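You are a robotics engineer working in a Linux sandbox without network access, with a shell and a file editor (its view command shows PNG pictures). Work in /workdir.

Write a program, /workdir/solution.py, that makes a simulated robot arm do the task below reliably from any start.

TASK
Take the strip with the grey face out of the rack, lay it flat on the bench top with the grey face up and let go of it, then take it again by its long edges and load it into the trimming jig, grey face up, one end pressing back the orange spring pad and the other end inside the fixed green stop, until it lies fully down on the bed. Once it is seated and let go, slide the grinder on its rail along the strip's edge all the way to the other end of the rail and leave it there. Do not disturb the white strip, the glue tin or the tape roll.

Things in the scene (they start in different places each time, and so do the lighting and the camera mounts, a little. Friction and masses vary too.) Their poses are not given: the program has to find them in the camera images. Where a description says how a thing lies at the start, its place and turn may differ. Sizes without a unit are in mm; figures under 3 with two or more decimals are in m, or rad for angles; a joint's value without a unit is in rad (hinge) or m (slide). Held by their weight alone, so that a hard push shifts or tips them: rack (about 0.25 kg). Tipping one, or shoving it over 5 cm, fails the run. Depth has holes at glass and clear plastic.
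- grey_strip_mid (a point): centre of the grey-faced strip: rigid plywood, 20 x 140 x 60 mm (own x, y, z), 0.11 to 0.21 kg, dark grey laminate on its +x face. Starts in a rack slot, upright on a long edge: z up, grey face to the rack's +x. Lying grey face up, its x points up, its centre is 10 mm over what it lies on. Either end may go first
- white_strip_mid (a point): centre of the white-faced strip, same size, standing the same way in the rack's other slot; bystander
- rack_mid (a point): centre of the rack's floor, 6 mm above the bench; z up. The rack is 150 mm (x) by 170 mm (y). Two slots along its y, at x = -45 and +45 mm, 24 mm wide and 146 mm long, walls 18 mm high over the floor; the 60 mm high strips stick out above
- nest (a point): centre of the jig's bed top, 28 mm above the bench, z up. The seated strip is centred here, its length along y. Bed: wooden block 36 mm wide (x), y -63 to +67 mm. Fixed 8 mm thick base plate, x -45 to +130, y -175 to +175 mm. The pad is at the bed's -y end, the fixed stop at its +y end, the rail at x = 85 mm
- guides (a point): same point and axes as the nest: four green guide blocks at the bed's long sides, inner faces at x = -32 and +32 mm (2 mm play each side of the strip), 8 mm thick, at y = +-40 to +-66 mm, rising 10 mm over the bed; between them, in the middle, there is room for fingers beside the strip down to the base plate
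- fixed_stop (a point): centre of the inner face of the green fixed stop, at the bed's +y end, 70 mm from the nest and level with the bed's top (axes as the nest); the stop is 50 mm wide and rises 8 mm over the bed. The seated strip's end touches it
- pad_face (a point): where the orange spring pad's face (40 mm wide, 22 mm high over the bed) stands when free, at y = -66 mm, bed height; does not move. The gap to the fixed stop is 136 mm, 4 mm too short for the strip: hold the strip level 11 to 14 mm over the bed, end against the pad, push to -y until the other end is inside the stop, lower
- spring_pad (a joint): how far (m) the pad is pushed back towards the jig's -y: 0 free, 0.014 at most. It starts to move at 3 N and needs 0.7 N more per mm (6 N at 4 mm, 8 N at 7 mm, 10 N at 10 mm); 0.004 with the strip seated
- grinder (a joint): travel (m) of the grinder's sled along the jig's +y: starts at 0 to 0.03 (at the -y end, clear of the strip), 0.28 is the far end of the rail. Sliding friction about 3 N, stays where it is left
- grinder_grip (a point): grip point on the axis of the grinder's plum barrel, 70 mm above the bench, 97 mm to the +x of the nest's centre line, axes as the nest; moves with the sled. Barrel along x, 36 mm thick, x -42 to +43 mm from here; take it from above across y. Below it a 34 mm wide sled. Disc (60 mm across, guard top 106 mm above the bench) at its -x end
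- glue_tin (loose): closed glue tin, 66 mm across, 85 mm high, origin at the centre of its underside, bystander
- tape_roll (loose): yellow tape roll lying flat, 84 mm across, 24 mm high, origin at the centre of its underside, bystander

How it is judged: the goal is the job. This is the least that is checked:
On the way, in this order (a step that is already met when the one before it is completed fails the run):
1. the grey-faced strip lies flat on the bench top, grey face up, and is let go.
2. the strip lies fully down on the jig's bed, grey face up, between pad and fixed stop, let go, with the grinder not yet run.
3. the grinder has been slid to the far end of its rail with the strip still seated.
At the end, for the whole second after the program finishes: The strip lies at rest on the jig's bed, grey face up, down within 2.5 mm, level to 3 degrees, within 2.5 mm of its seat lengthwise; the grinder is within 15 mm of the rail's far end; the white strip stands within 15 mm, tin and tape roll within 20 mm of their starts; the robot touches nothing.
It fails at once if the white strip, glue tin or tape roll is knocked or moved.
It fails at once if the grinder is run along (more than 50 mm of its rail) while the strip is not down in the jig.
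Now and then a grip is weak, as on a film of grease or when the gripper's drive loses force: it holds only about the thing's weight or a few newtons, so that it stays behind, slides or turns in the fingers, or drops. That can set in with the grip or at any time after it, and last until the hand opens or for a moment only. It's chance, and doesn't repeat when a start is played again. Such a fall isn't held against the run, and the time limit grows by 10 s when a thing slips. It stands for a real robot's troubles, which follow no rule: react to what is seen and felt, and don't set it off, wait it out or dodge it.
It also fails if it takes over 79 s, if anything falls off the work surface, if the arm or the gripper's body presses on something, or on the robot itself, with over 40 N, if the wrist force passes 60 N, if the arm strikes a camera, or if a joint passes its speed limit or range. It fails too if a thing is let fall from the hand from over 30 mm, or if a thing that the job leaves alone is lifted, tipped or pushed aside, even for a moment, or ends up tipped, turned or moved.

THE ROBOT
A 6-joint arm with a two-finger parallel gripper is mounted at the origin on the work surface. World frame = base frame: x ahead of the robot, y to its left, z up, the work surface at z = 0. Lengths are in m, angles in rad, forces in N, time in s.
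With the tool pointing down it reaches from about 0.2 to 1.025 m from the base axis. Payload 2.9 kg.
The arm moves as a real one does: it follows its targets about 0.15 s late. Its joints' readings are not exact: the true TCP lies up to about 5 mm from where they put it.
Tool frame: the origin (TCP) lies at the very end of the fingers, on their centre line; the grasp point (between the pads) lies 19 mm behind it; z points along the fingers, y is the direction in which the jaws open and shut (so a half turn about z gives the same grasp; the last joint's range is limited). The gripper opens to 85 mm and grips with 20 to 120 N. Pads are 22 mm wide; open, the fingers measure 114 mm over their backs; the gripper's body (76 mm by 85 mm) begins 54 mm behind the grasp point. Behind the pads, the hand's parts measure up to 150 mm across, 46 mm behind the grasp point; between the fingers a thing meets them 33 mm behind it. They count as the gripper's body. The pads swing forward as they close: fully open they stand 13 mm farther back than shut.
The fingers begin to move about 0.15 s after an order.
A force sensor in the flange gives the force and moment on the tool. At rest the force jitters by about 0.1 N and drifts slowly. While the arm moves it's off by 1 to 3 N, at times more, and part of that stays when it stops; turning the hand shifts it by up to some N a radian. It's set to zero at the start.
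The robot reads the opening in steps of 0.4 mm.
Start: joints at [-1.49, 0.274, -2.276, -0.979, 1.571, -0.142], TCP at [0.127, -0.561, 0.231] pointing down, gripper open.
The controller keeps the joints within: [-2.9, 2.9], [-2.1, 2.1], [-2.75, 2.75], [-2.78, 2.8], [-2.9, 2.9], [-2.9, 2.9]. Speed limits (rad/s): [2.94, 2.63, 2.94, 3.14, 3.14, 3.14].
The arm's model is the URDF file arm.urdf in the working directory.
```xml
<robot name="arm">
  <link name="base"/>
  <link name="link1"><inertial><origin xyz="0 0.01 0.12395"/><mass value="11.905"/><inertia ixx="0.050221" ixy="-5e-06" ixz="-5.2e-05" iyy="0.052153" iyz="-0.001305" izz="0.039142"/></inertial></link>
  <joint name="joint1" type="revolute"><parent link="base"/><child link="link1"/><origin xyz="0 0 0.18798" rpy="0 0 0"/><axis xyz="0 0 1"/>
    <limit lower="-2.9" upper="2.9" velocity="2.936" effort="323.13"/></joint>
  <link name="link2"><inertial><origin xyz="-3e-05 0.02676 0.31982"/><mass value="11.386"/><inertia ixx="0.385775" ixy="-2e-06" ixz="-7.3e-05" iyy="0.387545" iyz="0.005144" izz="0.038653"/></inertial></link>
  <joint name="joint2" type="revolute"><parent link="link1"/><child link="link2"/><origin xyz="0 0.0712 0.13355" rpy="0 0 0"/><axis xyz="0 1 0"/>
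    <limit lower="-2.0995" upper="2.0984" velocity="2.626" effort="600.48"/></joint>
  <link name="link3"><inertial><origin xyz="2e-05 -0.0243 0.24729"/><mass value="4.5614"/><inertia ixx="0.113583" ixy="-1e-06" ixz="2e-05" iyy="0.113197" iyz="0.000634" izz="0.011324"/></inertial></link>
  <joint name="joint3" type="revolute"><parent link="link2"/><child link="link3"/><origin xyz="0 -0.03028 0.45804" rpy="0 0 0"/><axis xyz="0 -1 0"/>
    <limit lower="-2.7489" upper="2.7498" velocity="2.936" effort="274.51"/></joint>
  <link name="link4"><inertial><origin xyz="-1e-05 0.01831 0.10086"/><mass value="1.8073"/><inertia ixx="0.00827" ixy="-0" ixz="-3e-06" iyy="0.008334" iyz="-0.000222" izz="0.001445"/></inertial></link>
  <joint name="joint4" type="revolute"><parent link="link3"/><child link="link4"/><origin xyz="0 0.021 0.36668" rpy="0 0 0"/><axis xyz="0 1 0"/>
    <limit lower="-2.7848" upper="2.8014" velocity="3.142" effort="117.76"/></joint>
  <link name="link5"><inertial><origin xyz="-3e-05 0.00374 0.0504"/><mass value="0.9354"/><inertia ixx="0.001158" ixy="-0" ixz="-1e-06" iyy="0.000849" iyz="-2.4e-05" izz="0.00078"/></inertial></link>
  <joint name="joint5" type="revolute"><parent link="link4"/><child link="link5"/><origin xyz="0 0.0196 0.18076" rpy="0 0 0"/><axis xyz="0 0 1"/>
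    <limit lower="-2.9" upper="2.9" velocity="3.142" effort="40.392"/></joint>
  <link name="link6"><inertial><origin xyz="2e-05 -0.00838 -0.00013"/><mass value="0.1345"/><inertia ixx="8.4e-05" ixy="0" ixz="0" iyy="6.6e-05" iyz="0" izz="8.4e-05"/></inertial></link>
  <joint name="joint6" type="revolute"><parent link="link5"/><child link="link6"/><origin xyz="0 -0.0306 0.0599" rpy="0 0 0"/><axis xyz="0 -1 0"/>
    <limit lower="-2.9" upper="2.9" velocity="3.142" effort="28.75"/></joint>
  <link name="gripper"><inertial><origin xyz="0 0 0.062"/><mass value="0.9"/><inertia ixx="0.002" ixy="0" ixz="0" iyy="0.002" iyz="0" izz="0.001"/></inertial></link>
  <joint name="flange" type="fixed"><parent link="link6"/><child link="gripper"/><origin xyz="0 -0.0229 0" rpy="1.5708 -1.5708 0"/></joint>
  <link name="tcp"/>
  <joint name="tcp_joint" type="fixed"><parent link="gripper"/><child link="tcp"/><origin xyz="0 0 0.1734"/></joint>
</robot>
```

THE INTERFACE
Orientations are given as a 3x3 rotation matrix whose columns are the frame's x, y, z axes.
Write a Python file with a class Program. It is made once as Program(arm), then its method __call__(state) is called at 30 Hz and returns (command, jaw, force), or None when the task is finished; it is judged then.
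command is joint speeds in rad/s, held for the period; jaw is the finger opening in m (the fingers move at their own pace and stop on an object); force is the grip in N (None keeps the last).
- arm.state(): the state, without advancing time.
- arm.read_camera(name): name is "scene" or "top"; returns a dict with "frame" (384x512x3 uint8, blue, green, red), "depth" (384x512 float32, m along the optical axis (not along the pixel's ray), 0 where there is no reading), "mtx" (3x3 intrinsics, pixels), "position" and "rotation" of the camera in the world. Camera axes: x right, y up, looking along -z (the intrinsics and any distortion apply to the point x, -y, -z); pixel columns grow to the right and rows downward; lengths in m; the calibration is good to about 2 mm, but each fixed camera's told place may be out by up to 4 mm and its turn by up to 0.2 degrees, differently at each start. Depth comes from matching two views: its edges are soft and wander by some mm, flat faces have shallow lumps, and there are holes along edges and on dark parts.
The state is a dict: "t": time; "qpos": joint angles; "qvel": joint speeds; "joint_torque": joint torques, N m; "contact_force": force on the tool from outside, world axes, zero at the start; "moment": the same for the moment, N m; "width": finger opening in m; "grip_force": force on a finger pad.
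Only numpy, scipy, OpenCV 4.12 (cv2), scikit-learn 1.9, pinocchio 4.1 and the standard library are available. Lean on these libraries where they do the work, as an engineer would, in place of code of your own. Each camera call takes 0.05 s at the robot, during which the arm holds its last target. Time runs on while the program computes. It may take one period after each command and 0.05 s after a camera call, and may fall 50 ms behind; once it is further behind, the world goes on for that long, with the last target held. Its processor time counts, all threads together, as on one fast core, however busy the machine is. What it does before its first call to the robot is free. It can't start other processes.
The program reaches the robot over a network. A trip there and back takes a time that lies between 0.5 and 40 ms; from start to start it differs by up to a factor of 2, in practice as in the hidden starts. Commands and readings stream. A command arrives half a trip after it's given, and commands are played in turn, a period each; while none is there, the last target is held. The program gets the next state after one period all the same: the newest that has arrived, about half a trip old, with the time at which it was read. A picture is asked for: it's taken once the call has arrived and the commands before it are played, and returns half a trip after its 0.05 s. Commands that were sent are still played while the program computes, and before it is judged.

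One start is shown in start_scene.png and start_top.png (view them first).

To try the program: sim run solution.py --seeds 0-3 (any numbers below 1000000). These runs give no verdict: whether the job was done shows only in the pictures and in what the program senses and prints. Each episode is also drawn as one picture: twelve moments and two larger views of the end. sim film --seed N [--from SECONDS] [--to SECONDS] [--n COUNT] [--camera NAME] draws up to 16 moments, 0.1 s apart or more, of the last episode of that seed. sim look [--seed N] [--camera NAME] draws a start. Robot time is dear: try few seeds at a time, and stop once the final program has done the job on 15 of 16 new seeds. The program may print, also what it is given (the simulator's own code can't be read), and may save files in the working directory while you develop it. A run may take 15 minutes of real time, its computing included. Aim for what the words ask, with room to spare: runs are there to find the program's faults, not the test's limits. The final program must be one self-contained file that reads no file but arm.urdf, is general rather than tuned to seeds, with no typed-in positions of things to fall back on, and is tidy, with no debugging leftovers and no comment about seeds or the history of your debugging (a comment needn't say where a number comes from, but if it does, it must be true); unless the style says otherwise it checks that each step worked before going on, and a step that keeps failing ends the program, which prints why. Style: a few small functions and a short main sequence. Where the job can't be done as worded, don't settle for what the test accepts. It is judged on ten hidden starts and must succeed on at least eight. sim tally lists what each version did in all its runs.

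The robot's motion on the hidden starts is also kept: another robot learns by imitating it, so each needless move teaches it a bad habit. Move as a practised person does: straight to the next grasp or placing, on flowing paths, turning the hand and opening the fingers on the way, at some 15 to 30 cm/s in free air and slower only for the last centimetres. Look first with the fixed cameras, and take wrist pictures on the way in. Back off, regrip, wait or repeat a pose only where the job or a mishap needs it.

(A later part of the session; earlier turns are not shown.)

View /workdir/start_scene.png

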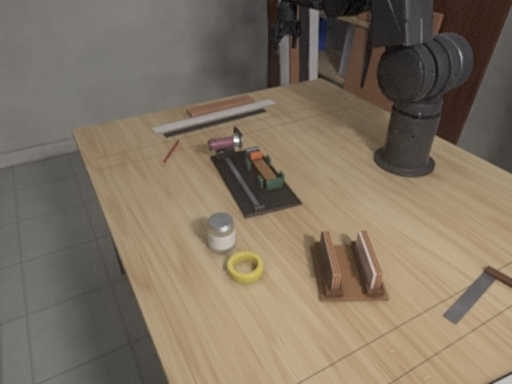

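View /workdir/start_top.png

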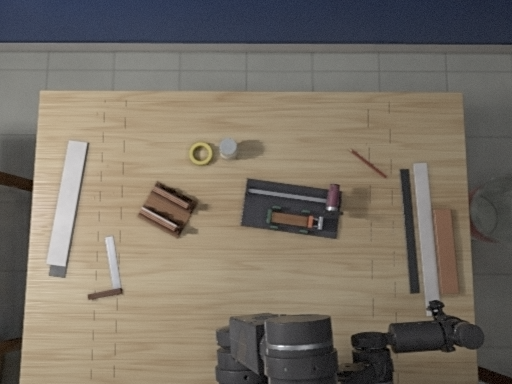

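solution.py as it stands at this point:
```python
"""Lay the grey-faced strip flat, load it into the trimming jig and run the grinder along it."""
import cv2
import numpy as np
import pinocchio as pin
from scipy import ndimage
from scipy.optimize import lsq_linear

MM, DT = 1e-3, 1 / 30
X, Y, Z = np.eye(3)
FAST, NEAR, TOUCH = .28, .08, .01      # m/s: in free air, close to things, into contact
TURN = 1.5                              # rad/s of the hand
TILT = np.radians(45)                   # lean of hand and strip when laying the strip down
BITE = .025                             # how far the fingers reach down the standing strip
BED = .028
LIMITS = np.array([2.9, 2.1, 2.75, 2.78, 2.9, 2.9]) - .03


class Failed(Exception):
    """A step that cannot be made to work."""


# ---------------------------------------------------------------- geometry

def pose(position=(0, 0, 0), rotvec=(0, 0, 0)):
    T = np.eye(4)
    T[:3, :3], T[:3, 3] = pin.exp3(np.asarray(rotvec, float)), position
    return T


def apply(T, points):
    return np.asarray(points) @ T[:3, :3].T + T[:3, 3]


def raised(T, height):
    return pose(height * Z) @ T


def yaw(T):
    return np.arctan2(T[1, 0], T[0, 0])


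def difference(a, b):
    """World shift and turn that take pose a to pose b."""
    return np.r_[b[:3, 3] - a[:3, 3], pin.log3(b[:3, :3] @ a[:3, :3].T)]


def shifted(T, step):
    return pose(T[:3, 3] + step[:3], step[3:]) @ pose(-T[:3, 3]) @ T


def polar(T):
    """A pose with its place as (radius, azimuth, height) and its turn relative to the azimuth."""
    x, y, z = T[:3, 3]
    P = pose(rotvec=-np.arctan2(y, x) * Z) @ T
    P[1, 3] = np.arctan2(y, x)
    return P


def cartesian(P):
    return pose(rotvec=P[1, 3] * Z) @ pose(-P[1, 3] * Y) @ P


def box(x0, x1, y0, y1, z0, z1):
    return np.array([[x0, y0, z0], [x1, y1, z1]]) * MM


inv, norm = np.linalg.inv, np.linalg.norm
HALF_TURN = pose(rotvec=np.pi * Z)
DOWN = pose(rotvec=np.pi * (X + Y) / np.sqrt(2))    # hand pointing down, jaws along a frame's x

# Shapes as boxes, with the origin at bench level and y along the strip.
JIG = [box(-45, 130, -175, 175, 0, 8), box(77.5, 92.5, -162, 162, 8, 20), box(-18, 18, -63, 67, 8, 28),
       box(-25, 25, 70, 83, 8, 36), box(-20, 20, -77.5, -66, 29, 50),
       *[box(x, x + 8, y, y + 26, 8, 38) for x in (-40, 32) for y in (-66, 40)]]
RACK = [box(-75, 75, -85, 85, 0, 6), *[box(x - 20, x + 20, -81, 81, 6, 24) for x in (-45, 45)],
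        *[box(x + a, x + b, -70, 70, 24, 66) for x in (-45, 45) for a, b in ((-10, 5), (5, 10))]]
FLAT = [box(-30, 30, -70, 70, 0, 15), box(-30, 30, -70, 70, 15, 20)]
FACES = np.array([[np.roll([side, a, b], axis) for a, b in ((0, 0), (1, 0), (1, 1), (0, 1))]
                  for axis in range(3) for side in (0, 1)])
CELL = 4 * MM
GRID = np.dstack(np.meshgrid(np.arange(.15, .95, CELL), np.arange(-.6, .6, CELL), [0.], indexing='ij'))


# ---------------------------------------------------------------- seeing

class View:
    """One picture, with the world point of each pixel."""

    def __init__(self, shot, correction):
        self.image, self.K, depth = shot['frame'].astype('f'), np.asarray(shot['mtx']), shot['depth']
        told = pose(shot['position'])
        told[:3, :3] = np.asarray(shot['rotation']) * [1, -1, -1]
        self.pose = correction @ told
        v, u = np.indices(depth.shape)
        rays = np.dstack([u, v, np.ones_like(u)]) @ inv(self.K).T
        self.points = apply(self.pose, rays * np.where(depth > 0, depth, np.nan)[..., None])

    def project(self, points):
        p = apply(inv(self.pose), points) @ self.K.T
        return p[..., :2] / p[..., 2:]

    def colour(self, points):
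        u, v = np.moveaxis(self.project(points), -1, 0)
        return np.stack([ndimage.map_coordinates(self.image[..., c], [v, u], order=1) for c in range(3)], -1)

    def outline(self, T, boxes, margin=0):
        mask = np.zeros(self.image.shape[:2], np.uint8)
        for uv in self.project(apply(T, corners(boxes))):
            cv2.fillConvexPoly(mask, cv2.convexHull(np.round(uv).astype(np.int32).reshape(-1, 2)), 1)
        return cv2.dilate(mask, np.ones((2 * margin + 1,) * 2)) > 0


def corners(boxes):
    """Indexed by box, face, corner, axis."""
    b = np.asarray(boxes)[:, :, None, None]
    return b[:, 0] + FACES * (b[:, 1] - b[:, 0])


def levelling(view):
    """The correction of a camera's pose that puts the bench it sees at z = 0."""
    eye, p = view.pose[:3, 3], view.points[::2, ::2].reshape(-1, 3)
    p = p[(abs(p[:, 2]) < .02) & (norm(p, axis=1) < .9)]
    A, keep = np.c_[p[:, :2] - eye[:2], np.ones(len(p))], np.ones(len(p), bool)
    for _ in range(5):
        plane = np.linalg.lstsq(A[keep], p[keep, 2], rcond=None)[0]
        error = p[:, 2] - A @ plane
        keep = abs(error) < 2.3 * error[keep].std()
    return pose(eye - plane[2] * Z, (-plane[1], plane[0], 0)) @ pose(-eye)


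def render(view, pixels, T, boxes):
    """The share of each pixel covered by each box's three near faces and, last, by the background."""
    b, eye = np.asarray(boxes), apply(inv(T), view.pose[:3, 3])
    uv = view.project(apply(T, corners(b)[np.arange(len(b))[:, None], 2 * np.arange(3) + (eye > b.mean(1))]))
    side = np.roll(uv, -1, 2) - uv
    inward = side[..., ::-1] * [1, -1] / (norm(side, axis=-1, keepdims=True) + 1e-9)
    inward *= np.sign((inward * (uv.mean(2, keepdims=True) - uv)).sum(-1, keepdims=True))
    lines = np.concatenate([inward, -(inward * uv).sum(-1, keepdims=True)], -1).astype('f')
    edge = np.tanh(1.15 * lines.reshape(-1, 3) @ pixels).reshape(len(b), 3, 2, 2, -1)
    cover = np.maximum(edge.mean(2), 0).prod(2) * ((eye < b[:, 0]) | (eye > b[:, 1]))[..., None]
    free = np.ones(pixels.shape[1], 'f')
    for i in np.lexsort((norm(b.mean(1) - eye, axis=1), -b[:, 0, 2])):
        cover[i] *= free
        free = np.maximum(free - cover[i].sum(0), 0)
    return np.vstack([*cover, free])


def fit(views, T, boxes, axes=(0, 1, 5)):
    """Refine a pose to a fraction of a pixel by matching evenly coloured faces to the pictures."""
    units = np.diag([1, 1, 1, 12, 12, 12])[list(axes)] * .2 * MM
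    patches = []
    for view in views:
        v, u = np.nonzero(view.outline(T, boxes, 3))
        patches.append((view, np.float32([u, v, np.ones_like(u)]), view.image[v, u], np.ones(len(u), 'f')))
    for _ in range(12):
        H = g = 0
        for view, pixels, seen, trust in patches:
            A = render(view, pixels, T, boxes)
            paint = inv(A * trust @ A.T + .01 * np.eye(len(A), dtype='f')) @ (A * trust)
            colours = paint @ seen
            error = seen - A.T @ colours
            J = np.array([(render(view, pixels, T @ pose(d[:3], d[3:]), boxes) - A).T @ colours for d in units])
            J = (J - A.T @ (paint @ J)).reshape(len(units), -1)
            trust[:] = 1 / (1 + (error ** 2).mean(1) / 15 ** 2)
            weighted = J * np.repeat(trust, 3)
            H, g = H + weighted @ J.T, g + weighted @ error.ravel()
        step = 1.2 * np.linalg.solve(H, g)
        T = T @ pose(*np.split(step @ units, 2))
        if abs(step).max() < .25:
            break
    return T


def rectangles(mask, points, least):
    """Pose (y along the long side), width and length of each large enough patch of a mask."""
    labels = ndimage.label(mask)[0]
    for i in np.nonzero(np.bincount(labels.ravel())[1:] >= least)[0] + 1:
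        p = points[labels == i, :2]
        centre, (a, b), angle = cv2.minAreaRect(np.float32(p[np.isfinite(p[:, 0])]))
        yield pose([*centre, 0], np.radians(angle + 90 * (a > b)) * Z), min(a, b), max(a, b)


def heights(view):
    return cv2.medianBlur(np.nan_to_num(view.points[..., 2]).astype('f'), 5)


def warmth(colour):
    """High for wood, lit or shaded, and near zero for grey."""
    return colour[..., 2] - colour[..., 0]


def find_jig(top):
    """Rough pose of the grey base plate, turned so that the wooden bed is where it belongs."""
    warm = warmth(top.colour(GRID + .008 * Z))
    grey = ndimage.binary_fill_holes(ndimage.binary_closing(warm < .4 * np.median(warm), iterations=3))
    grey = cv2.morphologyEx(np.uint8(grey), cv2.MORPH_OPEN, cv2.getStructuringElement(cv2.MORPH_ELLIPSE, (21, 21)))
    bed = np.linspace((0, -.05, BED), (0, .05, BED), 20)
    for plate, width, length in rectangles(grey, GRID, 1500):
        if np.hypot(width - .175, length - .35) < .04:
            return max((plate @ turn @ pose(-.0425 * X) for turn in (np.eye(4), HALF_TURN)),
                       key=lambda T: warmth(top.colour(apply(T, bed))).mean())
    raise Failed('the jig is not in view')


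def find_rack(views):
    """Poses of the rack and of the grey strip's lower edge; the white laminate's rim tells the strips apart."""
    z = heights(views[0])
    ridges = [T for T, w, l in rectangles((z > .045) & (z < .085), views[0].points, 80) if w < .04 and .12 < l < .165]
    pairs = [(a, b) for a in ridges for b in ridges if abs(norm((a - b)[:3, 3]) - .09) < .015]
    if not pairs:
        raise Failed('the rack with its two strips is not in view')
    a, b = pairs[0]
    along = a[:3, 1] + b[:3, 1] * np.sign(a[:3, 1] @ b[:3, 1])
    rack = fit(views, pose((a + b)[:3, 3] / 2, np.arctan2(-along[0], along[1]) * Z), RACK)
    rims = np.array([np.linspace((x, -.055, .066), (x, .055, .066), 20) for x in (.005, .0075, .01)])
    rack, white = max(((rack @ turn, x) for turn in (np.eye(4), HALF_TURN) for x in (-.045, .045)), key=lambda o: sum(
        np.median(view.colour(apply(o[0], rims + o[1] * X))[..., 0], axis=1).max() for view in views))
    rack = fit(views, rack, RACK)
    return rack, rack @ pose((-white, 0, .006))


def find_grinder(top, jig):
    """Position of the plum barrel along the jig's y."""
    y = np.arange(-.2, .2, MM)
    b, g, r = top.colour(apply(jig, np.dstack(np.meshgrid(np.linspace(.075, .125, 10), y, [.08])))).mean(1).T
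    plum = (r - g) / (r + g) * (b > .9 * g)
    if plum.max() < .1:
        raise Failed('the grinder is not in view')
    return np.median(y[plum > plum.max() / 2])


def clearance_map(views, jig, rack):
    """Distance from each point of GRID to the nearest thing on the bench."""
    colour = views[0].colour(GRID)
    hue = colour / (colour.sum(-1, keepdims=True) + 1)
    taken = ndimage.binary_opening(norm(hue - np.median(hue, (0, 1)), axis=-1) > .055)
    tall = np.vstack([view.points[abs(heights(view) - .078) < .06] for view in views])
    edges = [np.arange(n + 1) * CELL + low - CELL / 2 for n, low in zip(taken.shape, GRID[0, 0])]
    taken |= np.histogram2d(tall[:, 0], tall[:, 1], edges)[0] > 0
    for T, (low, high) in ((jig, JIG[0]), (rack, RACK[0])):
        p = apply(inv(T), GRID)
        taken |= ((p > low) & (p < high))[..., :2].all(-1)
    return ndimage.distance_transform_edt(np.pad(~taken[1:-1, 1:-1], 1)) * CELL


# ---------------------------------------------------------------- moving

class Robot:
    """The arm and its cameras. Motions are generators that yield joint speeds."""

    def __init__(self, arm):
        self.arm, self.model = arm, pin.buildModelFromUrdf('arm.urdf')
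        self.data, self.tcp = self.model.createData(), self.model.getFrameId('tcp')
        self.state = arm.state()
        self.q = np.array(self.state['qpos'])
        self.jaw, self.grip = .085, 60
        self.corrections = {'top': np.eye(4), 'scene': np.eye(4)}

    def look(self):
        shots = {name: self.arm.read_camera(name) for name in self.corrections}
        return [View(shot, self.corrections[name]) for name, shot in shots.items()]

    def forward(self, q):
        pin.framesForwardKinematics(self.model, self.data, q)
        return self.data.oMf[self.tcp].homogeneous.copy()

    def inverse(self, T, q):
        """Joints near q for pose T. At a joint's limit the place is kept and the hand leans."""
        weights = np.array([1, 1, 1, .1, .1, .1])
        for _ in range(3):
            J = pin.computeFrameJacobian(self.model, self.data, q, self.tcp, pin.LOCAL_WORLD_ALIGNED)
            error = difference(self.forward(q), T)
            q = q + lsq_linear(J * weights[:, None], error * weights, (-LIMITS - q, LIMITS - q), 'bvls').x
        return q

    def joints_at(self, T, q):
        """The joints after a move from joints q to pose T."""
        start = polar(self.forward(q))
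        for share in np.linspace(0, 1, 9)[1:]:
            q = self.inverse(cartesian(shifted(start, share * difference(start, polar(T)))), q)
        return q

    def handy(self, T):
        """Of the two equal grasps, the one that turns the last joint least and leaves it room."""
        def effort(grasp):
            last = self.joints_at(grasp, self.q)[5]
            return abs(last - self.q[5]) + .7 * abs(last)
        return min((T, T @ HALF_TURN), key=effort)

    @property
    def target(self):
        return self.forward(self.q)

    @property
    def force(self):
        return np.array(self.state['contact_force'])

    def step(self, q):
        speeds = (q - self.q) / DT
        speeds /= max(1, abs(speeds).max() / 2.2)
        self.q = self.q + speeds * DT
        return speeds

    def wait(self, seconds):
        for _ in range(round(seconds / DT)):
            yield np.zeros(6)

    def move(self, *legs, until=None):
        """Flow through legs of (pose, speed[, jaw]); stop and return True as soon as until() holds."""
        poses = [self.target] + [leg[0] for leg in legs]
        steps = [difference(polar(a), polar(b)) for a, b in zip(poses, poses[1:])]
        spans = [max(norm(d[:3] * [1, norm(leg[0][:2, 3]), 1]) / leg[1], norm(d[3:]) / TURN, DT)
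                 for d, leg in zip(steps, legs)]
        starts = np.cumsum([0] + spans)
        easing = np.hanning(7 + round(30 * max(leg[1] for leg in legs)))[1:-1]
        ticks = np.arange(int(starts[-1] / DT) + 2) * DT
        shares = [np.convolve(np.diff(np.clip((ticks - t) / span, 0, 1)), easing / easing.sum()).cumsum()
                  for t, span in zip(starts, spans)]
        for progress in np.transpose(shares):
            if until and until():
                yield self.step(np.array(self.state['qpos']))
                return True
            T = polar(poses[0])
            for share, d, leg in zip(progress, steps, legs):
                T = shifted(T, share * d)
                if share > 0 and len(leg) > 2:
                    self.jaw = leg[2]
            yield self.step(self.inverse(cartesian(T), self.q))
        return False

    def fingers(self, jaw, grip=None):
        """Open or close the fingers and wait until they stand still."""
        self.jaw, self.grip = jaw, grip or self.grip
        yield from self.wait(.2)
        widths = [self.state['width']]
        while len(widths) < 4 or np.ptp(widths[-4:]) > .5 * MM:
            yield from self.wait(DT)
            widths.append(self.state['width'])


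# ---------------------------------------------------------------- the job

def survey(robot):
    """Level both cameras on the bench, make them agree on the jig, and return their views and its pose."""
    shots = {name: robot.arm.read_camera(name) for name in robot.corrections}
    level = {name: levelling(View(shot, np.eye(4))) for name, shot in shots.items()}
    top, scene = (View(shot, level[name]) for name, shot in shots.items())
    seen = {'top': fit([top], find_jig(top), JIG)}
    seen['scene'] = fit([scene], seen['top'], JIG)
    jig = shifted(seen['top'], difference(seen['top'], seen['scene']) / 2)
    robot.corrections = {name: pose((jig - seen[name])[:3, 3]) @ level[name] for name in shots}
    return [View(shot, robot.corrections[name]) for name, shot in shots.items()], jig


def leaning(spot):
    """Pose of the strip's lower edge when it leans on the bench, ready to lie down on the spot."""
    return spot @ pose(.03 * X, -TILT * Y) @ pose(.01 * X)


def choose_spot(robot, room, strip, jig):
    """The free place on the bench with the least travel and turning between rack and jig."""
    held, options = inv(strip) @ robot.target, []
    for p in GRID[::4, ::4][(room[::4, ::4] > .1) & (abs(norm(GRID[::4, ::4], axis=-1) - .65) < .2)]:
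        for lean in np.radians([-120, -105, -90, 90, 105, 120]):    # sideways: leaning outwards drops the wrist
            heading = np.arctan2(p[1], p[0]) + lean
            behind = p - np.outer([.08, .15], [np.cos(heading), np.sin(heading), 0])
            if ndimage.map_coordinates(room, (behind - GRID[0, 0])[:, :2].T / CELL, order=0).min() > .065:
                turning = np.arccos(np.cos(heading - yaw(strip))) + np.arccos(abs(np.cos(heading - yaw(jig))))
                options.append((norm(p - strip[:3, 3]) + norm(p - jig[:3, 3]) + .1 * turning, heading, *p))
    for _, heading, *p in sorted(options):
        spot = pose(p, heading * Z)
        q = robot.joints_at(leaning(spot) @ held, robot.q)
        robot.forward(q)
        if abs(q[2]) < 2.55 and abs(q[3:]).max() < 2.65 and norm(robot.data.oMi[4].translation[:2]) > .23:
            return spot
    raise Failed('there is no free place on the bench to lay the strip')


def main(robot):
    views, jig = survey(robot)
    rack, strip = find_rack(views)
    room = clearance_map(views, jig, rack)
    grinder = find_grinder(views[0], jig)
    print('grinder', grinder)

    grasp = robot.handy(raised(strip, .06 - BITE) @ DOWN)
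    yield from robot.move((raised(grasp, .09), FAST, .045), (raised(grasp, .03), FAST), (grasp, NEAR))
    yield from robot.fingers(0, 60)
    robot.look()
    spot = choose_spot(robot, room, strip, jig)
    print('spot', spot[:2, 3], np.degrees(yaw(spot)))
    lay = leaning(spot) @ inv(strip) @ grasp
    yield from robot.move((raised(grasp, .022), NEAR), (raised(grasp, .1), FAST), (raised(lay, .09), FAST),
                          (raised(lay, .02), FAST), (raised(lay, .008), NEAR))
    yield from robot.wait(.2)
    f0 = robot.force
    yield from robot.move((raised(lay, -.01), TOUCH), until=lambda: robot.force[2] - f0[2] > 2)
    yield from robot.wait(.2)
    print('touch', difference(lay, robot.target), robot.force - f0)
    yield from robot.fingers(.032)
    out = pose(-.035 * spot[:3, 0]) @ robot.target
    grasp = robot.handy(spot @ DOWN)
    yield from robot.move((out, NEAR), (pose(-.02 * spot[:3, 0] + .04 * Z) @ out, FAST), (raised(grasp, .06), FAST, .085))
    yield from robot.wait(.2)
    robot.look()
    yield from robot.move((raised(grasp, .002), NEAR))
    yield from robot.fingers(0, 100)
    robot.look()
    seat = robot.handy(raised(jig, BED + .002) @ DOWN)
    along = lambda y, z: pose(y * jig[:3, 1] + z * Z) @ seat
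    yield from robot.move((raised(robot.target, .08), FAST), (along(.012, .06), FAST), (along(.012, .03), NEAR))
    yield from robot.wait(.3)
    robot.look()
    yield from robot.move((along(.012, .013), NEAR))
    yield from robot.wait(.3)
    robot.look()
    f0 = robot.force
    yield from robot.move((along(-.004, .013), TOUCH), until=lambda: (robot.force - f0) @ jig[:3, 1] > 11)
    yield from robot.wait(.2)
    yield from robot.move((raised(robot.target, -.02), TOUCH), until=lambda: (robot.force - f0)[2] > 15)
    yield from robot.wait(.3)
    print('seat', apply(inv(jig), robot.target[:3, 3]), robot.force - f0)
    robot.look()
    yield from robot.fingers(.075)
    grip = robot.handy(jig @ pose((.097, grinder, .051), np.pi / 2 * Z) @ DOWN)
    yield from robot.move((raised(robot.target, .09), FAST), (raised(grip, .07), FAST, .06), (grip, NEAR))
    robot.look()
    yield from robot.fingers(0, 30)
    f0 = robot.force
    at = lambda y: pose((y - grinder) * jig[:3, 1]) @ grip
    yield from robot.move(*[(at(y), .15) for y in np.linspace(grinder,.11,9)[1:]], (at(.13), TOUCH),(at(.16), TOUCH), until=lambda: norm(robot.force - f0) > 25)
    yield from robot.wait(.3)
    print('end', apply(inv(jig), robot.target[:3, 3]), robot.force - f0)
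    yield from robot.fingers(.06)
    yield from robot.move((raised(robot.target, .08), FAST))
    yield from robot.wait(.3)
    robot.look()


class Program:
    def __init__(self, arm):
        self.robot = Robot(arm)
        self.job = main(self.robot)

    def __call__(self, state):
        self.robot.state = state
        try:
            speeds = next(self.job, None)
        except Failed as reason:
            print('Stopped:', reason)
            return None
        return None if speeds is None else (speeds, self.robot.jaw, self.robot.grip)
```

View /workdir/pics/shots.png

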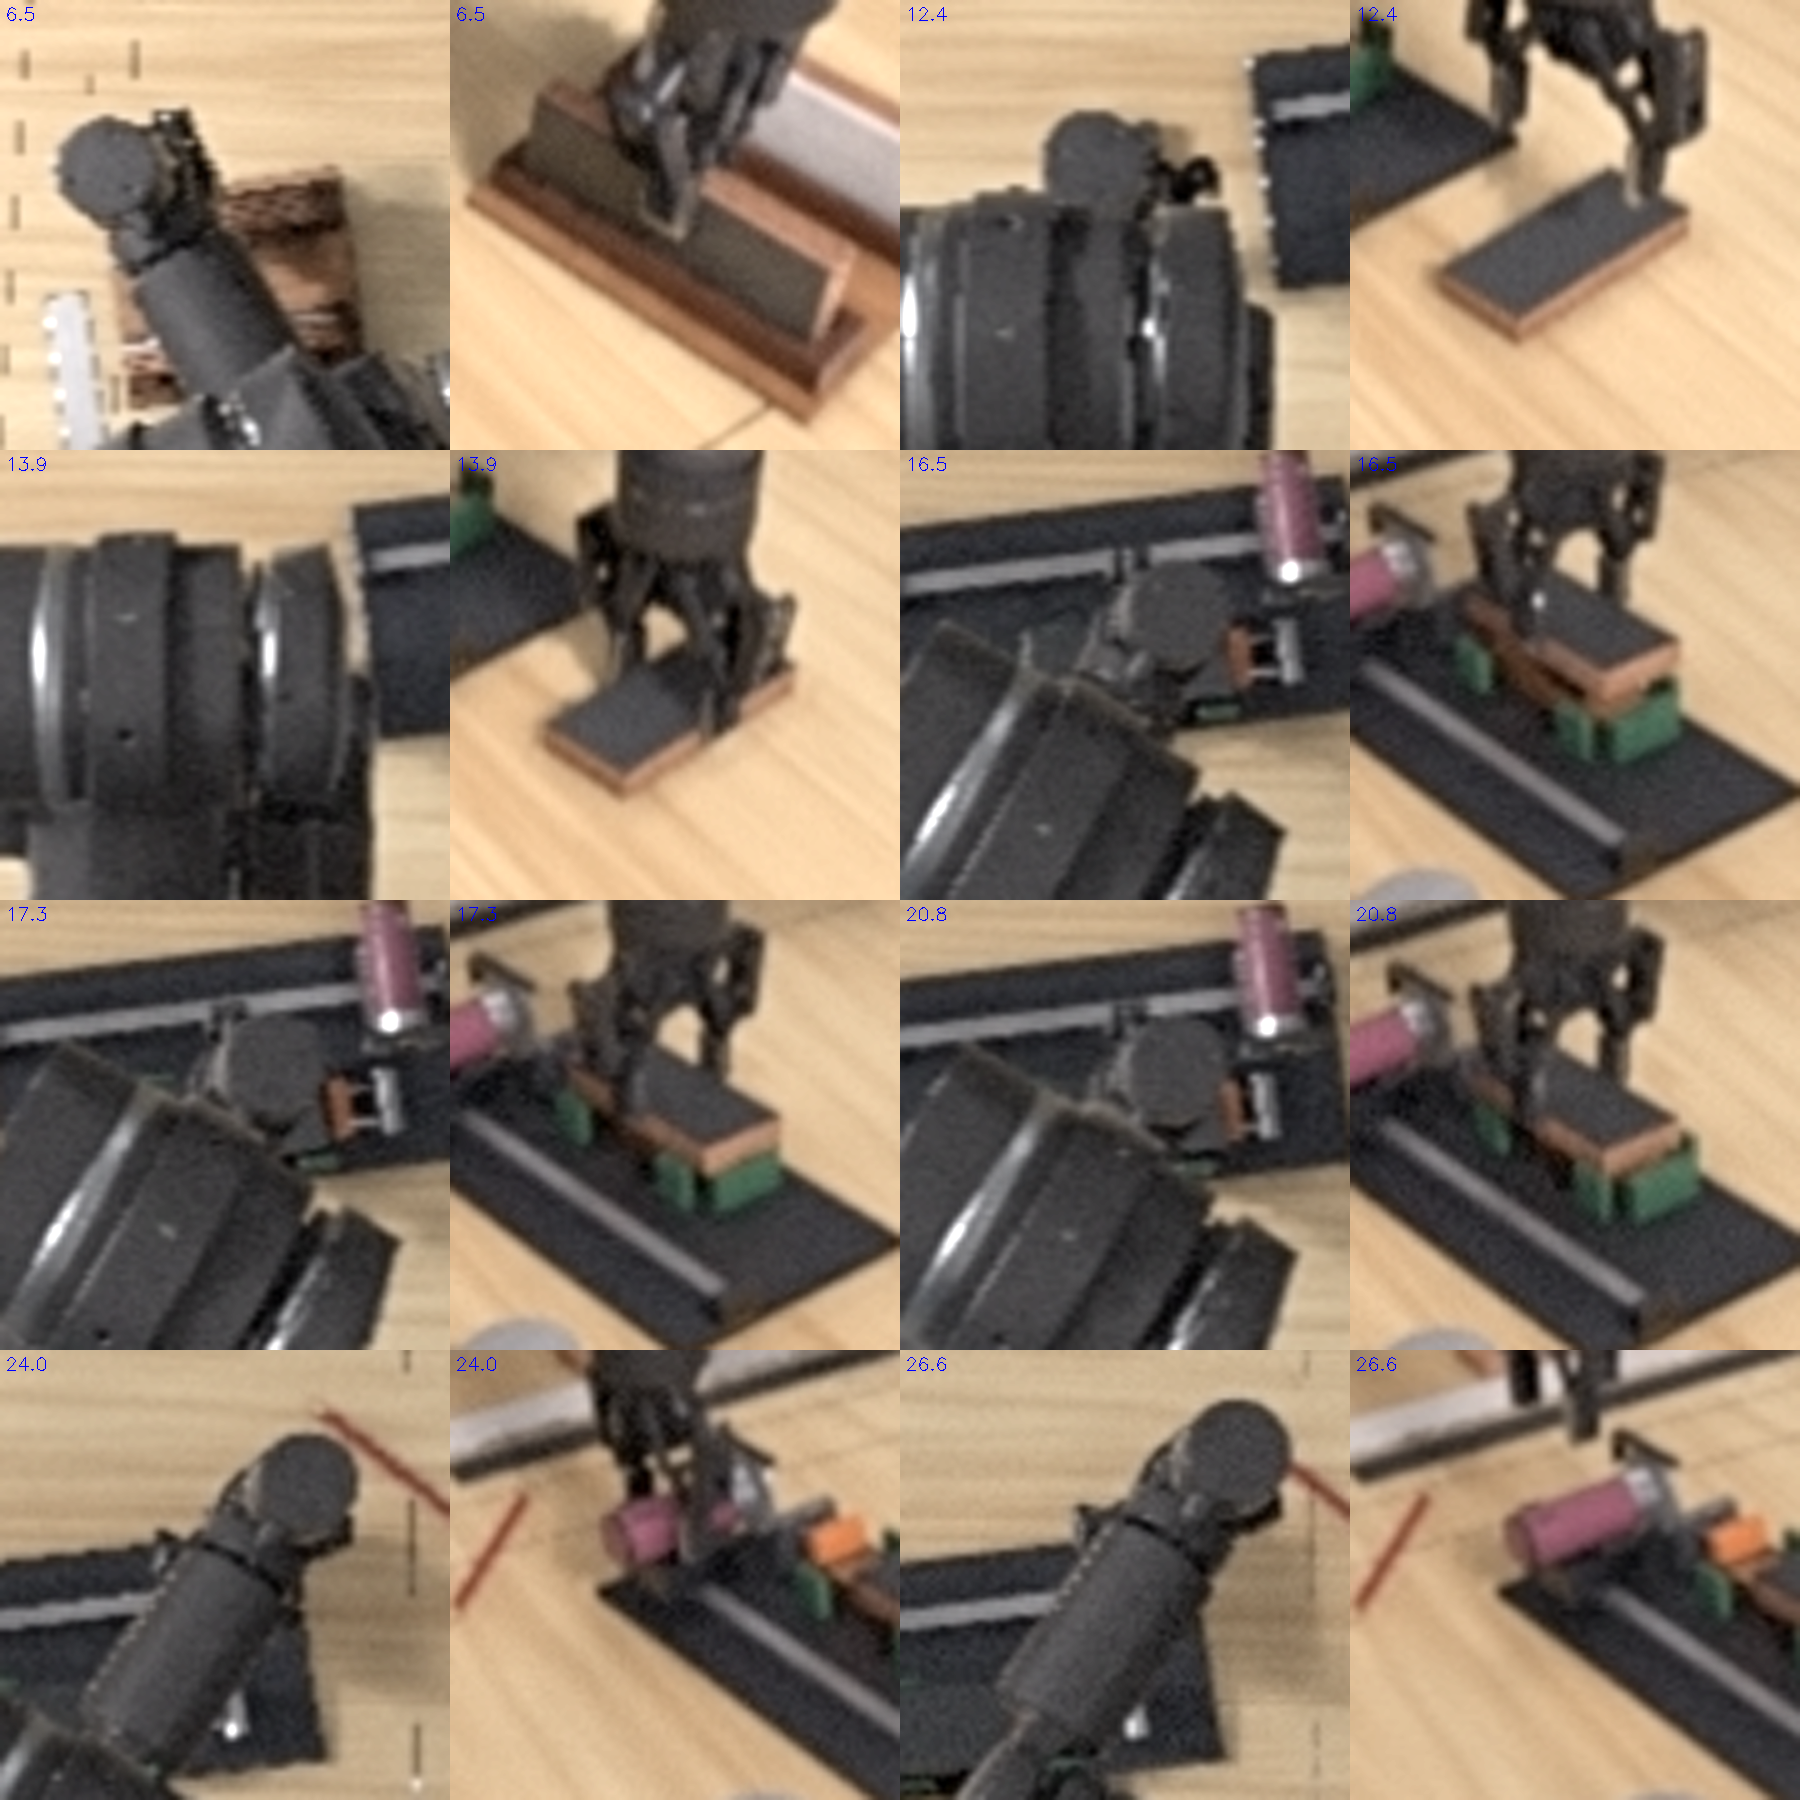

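```bash
cd /workdir; sim film --seed 2 --from 9.8 --to 11.6 --n 16; python - <<'E'
s=open('solution.py').read()
s=s.replace('''def fit(views, T, boxes, axes=(0, 1, 5)):''','''def fit(views, T, boxes, axes=(0, 1, 5)):''')
s=s.replace('''        v, u = np.nonzero(view.outline(T, boxes, 3))
        patches.append((view, np.float32([u, v, np.ones_like(u)]), view.image[v, u], np.ones(len(u), 'f')))''','''        v, u = np.nonzero(view.outline(T, boxes, 3) & ~view.hidden)
        patches.append((view, np.float32([u, v, np.ones_like(u)]), view.image[v, u], np.ones(len(u), 'f')))''')
s=s.replace('''    return np.vstack([*cover, free])''','''    u, v = pixels[:2].astype(int)
    return np.vstack([*cover, free, free * view.backdrop[v, u].T])''')
s=s.replace('''        v, u = np.indices(depth.shape)
''','''        self.hidden, self.backdrop = np.zeros(depth.shape, bool), np.zeros((*depth.shape, 0), 'f')
        v, u = np.indices(depth.shape)
''')
s=s.replace("FACES =","HAND = [box(-14, 14, -50, -28, -50, 0), box(-14, 14, 28, 50, -50, 0), box(-22, 22, -70, 70, -100, -40),\n        box(-42, 42, -42, 42, -260, -70)]\nFACES =",1)
open('solution.py','w').write(s)
E
cat > dev/held.py <<'E'
import sys,pickle; sys.path.insert(0,'.')
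from solution import *
np.set_printoptions(precision=1,suppress=True,linewidth=200)
log,shots=pickle.load(open(f'data/run2.pkl','rb'))
class A:
    def state(s): return log[0][0]
    def read_camera(s,n): return shots[n=='scene'][1]
r=Robot(A());views,jig=survey(r);ts=np.array([l[0]['t'] for l in log]);o=[]
spot=pose((.454,.088,0),np.radians(-79)*Z)
for lam in (19.9,18,15):
  B=[box(-30, 30, -70, 70, 0, lam), box(-30, 30, -70, 70, lam, 20)]
  for n,c,t,q,cor in shots[5:15:2]:
    v=View(c,cor[n]);H=r.forward(log[np.searchsorted(ts,t)][0]['qpos'])
    v.hidden=v.outline(H,HAND,1);v.backdrop=views[1].image/128
    T=spot if t<15 else pose(H[:3,3]-.002*Z,yaw(jig)*Z)
    F=fit([v],fit([v],T,B,(0,1)),B,(0,1));G=fit([v],F,B,(0,1,5));K=fit([v],F,B,(0,1,3))
    m=v.outline(F,[box(-20,20,-58,58,20,20)])&~v.hidden
    d=lambda F:difference(pose(),inv(T)@F)*[1e3,1e3,1e3,57,57,57]
    print(lam,round(t,1),d(F),d(G),d(K),'injig',apply(inv(jig),F[:3,3])*1e3,'dz',np.nanmedian(apply(inv(F),v.points[m])[:,2])*1e3-20)
    y,u=np.nonzero(v.outline(F,B,3)&~v.hidden);A=render(v,np.float32([u,y,u*0+1]),F,B);im=v.image.copy();im[y,u]=A.T@np.linalg.solve(A@A.T+.01*np.eye(len(A)),A@v.image[y,u]);im[v.hidden]*=[2,1,1]
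    cc=tuple(map(float,v.project(F[:3,3])));o.append(np.vstack([cv2.resize(cv2.getRectSubPix(np.clip(x*1.4,0,255).astype('u1'),(70,60),cc),None,fx=5,fy=5,interpolation=cv2.INTER_CUBIC) for x in (v.image,im)]))
cv2.imwrite('pics/held.png',np.vstack([np.hstack(o[:5]),np.hstack(o[10:])]))
E
python dev/held.py; ls -t pics | head -3
```

View /workdir/pics/held.png

```text
picture: /workdir/pics/part_0_2.png
19.9 12.4 [3.9 2.  0.  0.  0.  0. ] [ 3.9  2.   0.   0.  -0.  -0.3] [ 3.8  2.3 -0.   0.5 -0.   0. ] injig [ 17.6 275.6   0. ] dz -1.5334870702249184
19.9 13.9 [-0.6  2.2  0.   0.   0.   0. ] [-0.9  2.2  0.   0.  -0.  -0.4] [-1.8  4.   0.   1.6 -0.   0. ] injig [ 17.5 280.1   0. ] dz 0.3846134695732104
19.9 16.5 [ 4.8  2.   0.   0.   0.  -0. ] [ 3.9  2.   0.   0.  -0.  -0.9] [ 5.6  3.  -0.   0.6  0.  -0. ] injig [ 4.8 14.2 57.6] dz -0.0022167418344096745
19.9 17.3 [ 4.7  0.5  0.   0.   0.  -0. ] [ 4.1  0.6  0.   0.  -0.  -0.6] [ 2.6 -2.6  0.  -1.9 -0.   0. ] injig [ 4.4 13.  39.4] dz 0.6151485206823857
19.9 20.8 [ 4.2  2.4  0.   0.   0.  -0. ] [ 2.5  2.5  0.   0.  -0.  -1.7] [ 3.1  0.8 -0.  -1.  -0.  -0. ] injig [ 6.1 -2.6 37.2] dz 0.11488022384405738
18 12.4 [4.  1.6 0.  0.  0.  0. ] [ 4.   1.6  0.   0.  -0.  -0.3] [ 3.9  2.  -0.   0.6 -0.   0. ] injig [ 17.2 275.4   0. ] dz -1.5334870702249184
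18 13.9 [-0.6  2.   0.   0.   0.   0. ] [-1.   2.   0.   0.  -0.  -0.5] [-2.8  5.2  0.   2.8 -0.   0. ] injig [ 17.4 280.1   0. ] dz 0.3846134695732104
18 16.5 [ 5.1  2.4  0.   0.   0.  -0. ] [ 4.2  2.4  0.   0.  -0.  -0.8] [ 6.   3.4 -0.   0.7  0.  -0. ] injig [ 5.1 14.5 57.6] dz -0.0022167418344096745
18 17.3 [ 4.  -0.4  0.   0.   0.  -0. ] [ 2.9 -0.3  0.   0.  -0.  -1. ] [ 8.1  4.8  0.1  3.3  0.  -0. ] injig [ 3.7 12.1 39.4] dz 0.6017420960945827
18 20.8 [ 3.3  2.8  0.   0.   0.  -0. ] [ 0.5  2.2  0.   0.  -0.  -2.5] [ 1.6  0.5  0.  -1.6 -0.   0. ] injig [ 5.2 -2.3 37.2] dz 0.17266104932830117
15 12.4 [4.2 1.2 0.  0.  0.  0. ] [ 4.1  1.1  0.   0.  -0.  -0.2] [4.1 1.7 0.  0.6 0.  0. ] injig [ 16.8 275.3   0. ] dz -1.5334870702249184
15 13.9 [-0.5  1.5  0.   0.   0.   0. ] [-0.8  1.5  0.   0.  -0.  -0.3] [-2.5  4.7  0.   2.7  0.   0. ] injig [ 16.9 280.    0. ] dz 0.3846134695732104
15 16.5 [ 4.8  2.3  0.   0.   0.  -0. ] [ 4.1  2.2  0.   0.  -0.  -0.7] [5.9 3.6 0.  0.8 0.  0. ] injig [ 4.9 14.4 57.6] dz -0.0022167418344096745
15 17.3 [ 4.1  0.4  0.   0.   0.  -0. ] [ 3.5  0.5  0.   0.  -0.  -0.6] [ 1.7 -2.8  0.  -2.2 -0.  -0. ] injig [ 3.7 12.9 39.4] dz 0.6017420960945827
15 20.8 [ 3.8  3.4  0.   0.   0.  -0. ] [ 2.2  3.3  0.   0.  -0.  -1.7] [ 3.5  2.8 -0.  -0.3 -0.   0. ] injig [ 5.7 -1.6 37.2] dz 0.17266104932830117
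held.png
part_0_2.png
shots.png
```

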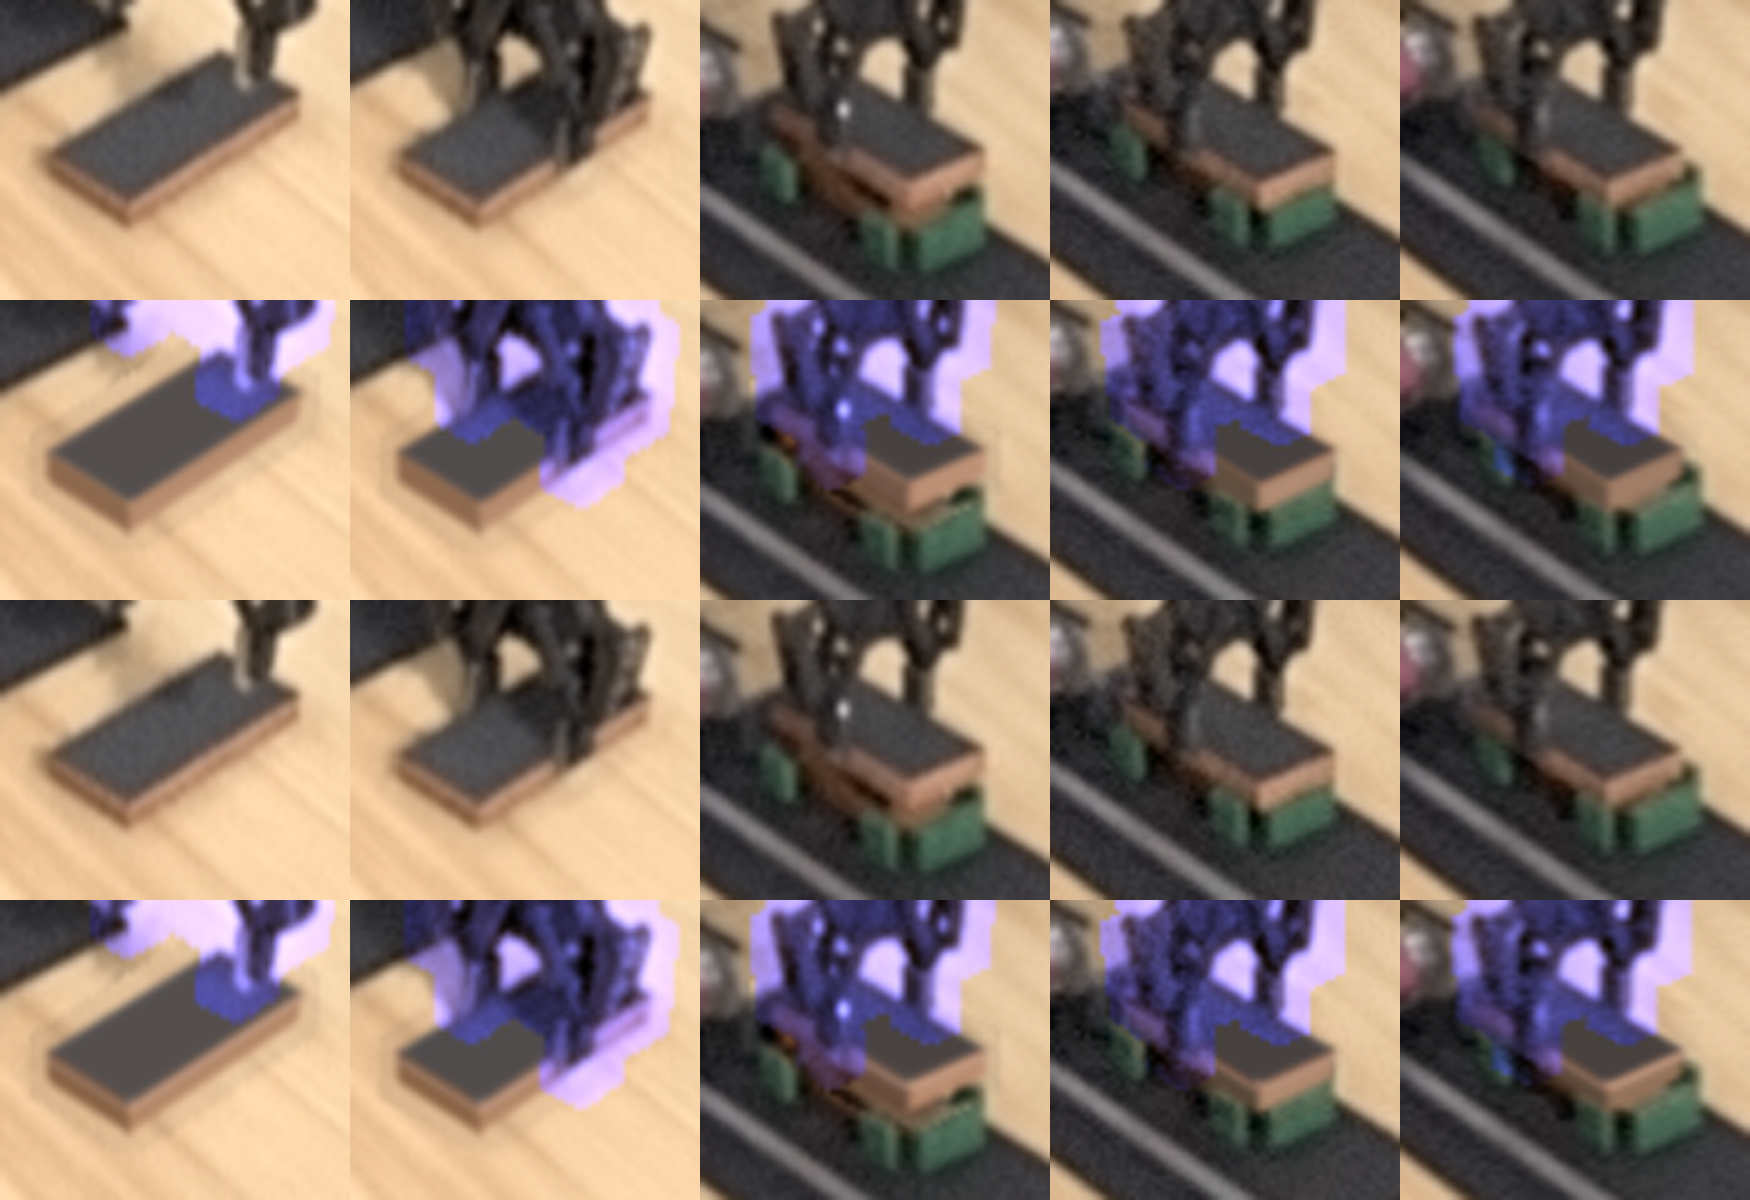

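View /workdir/pics/part_0_2.png

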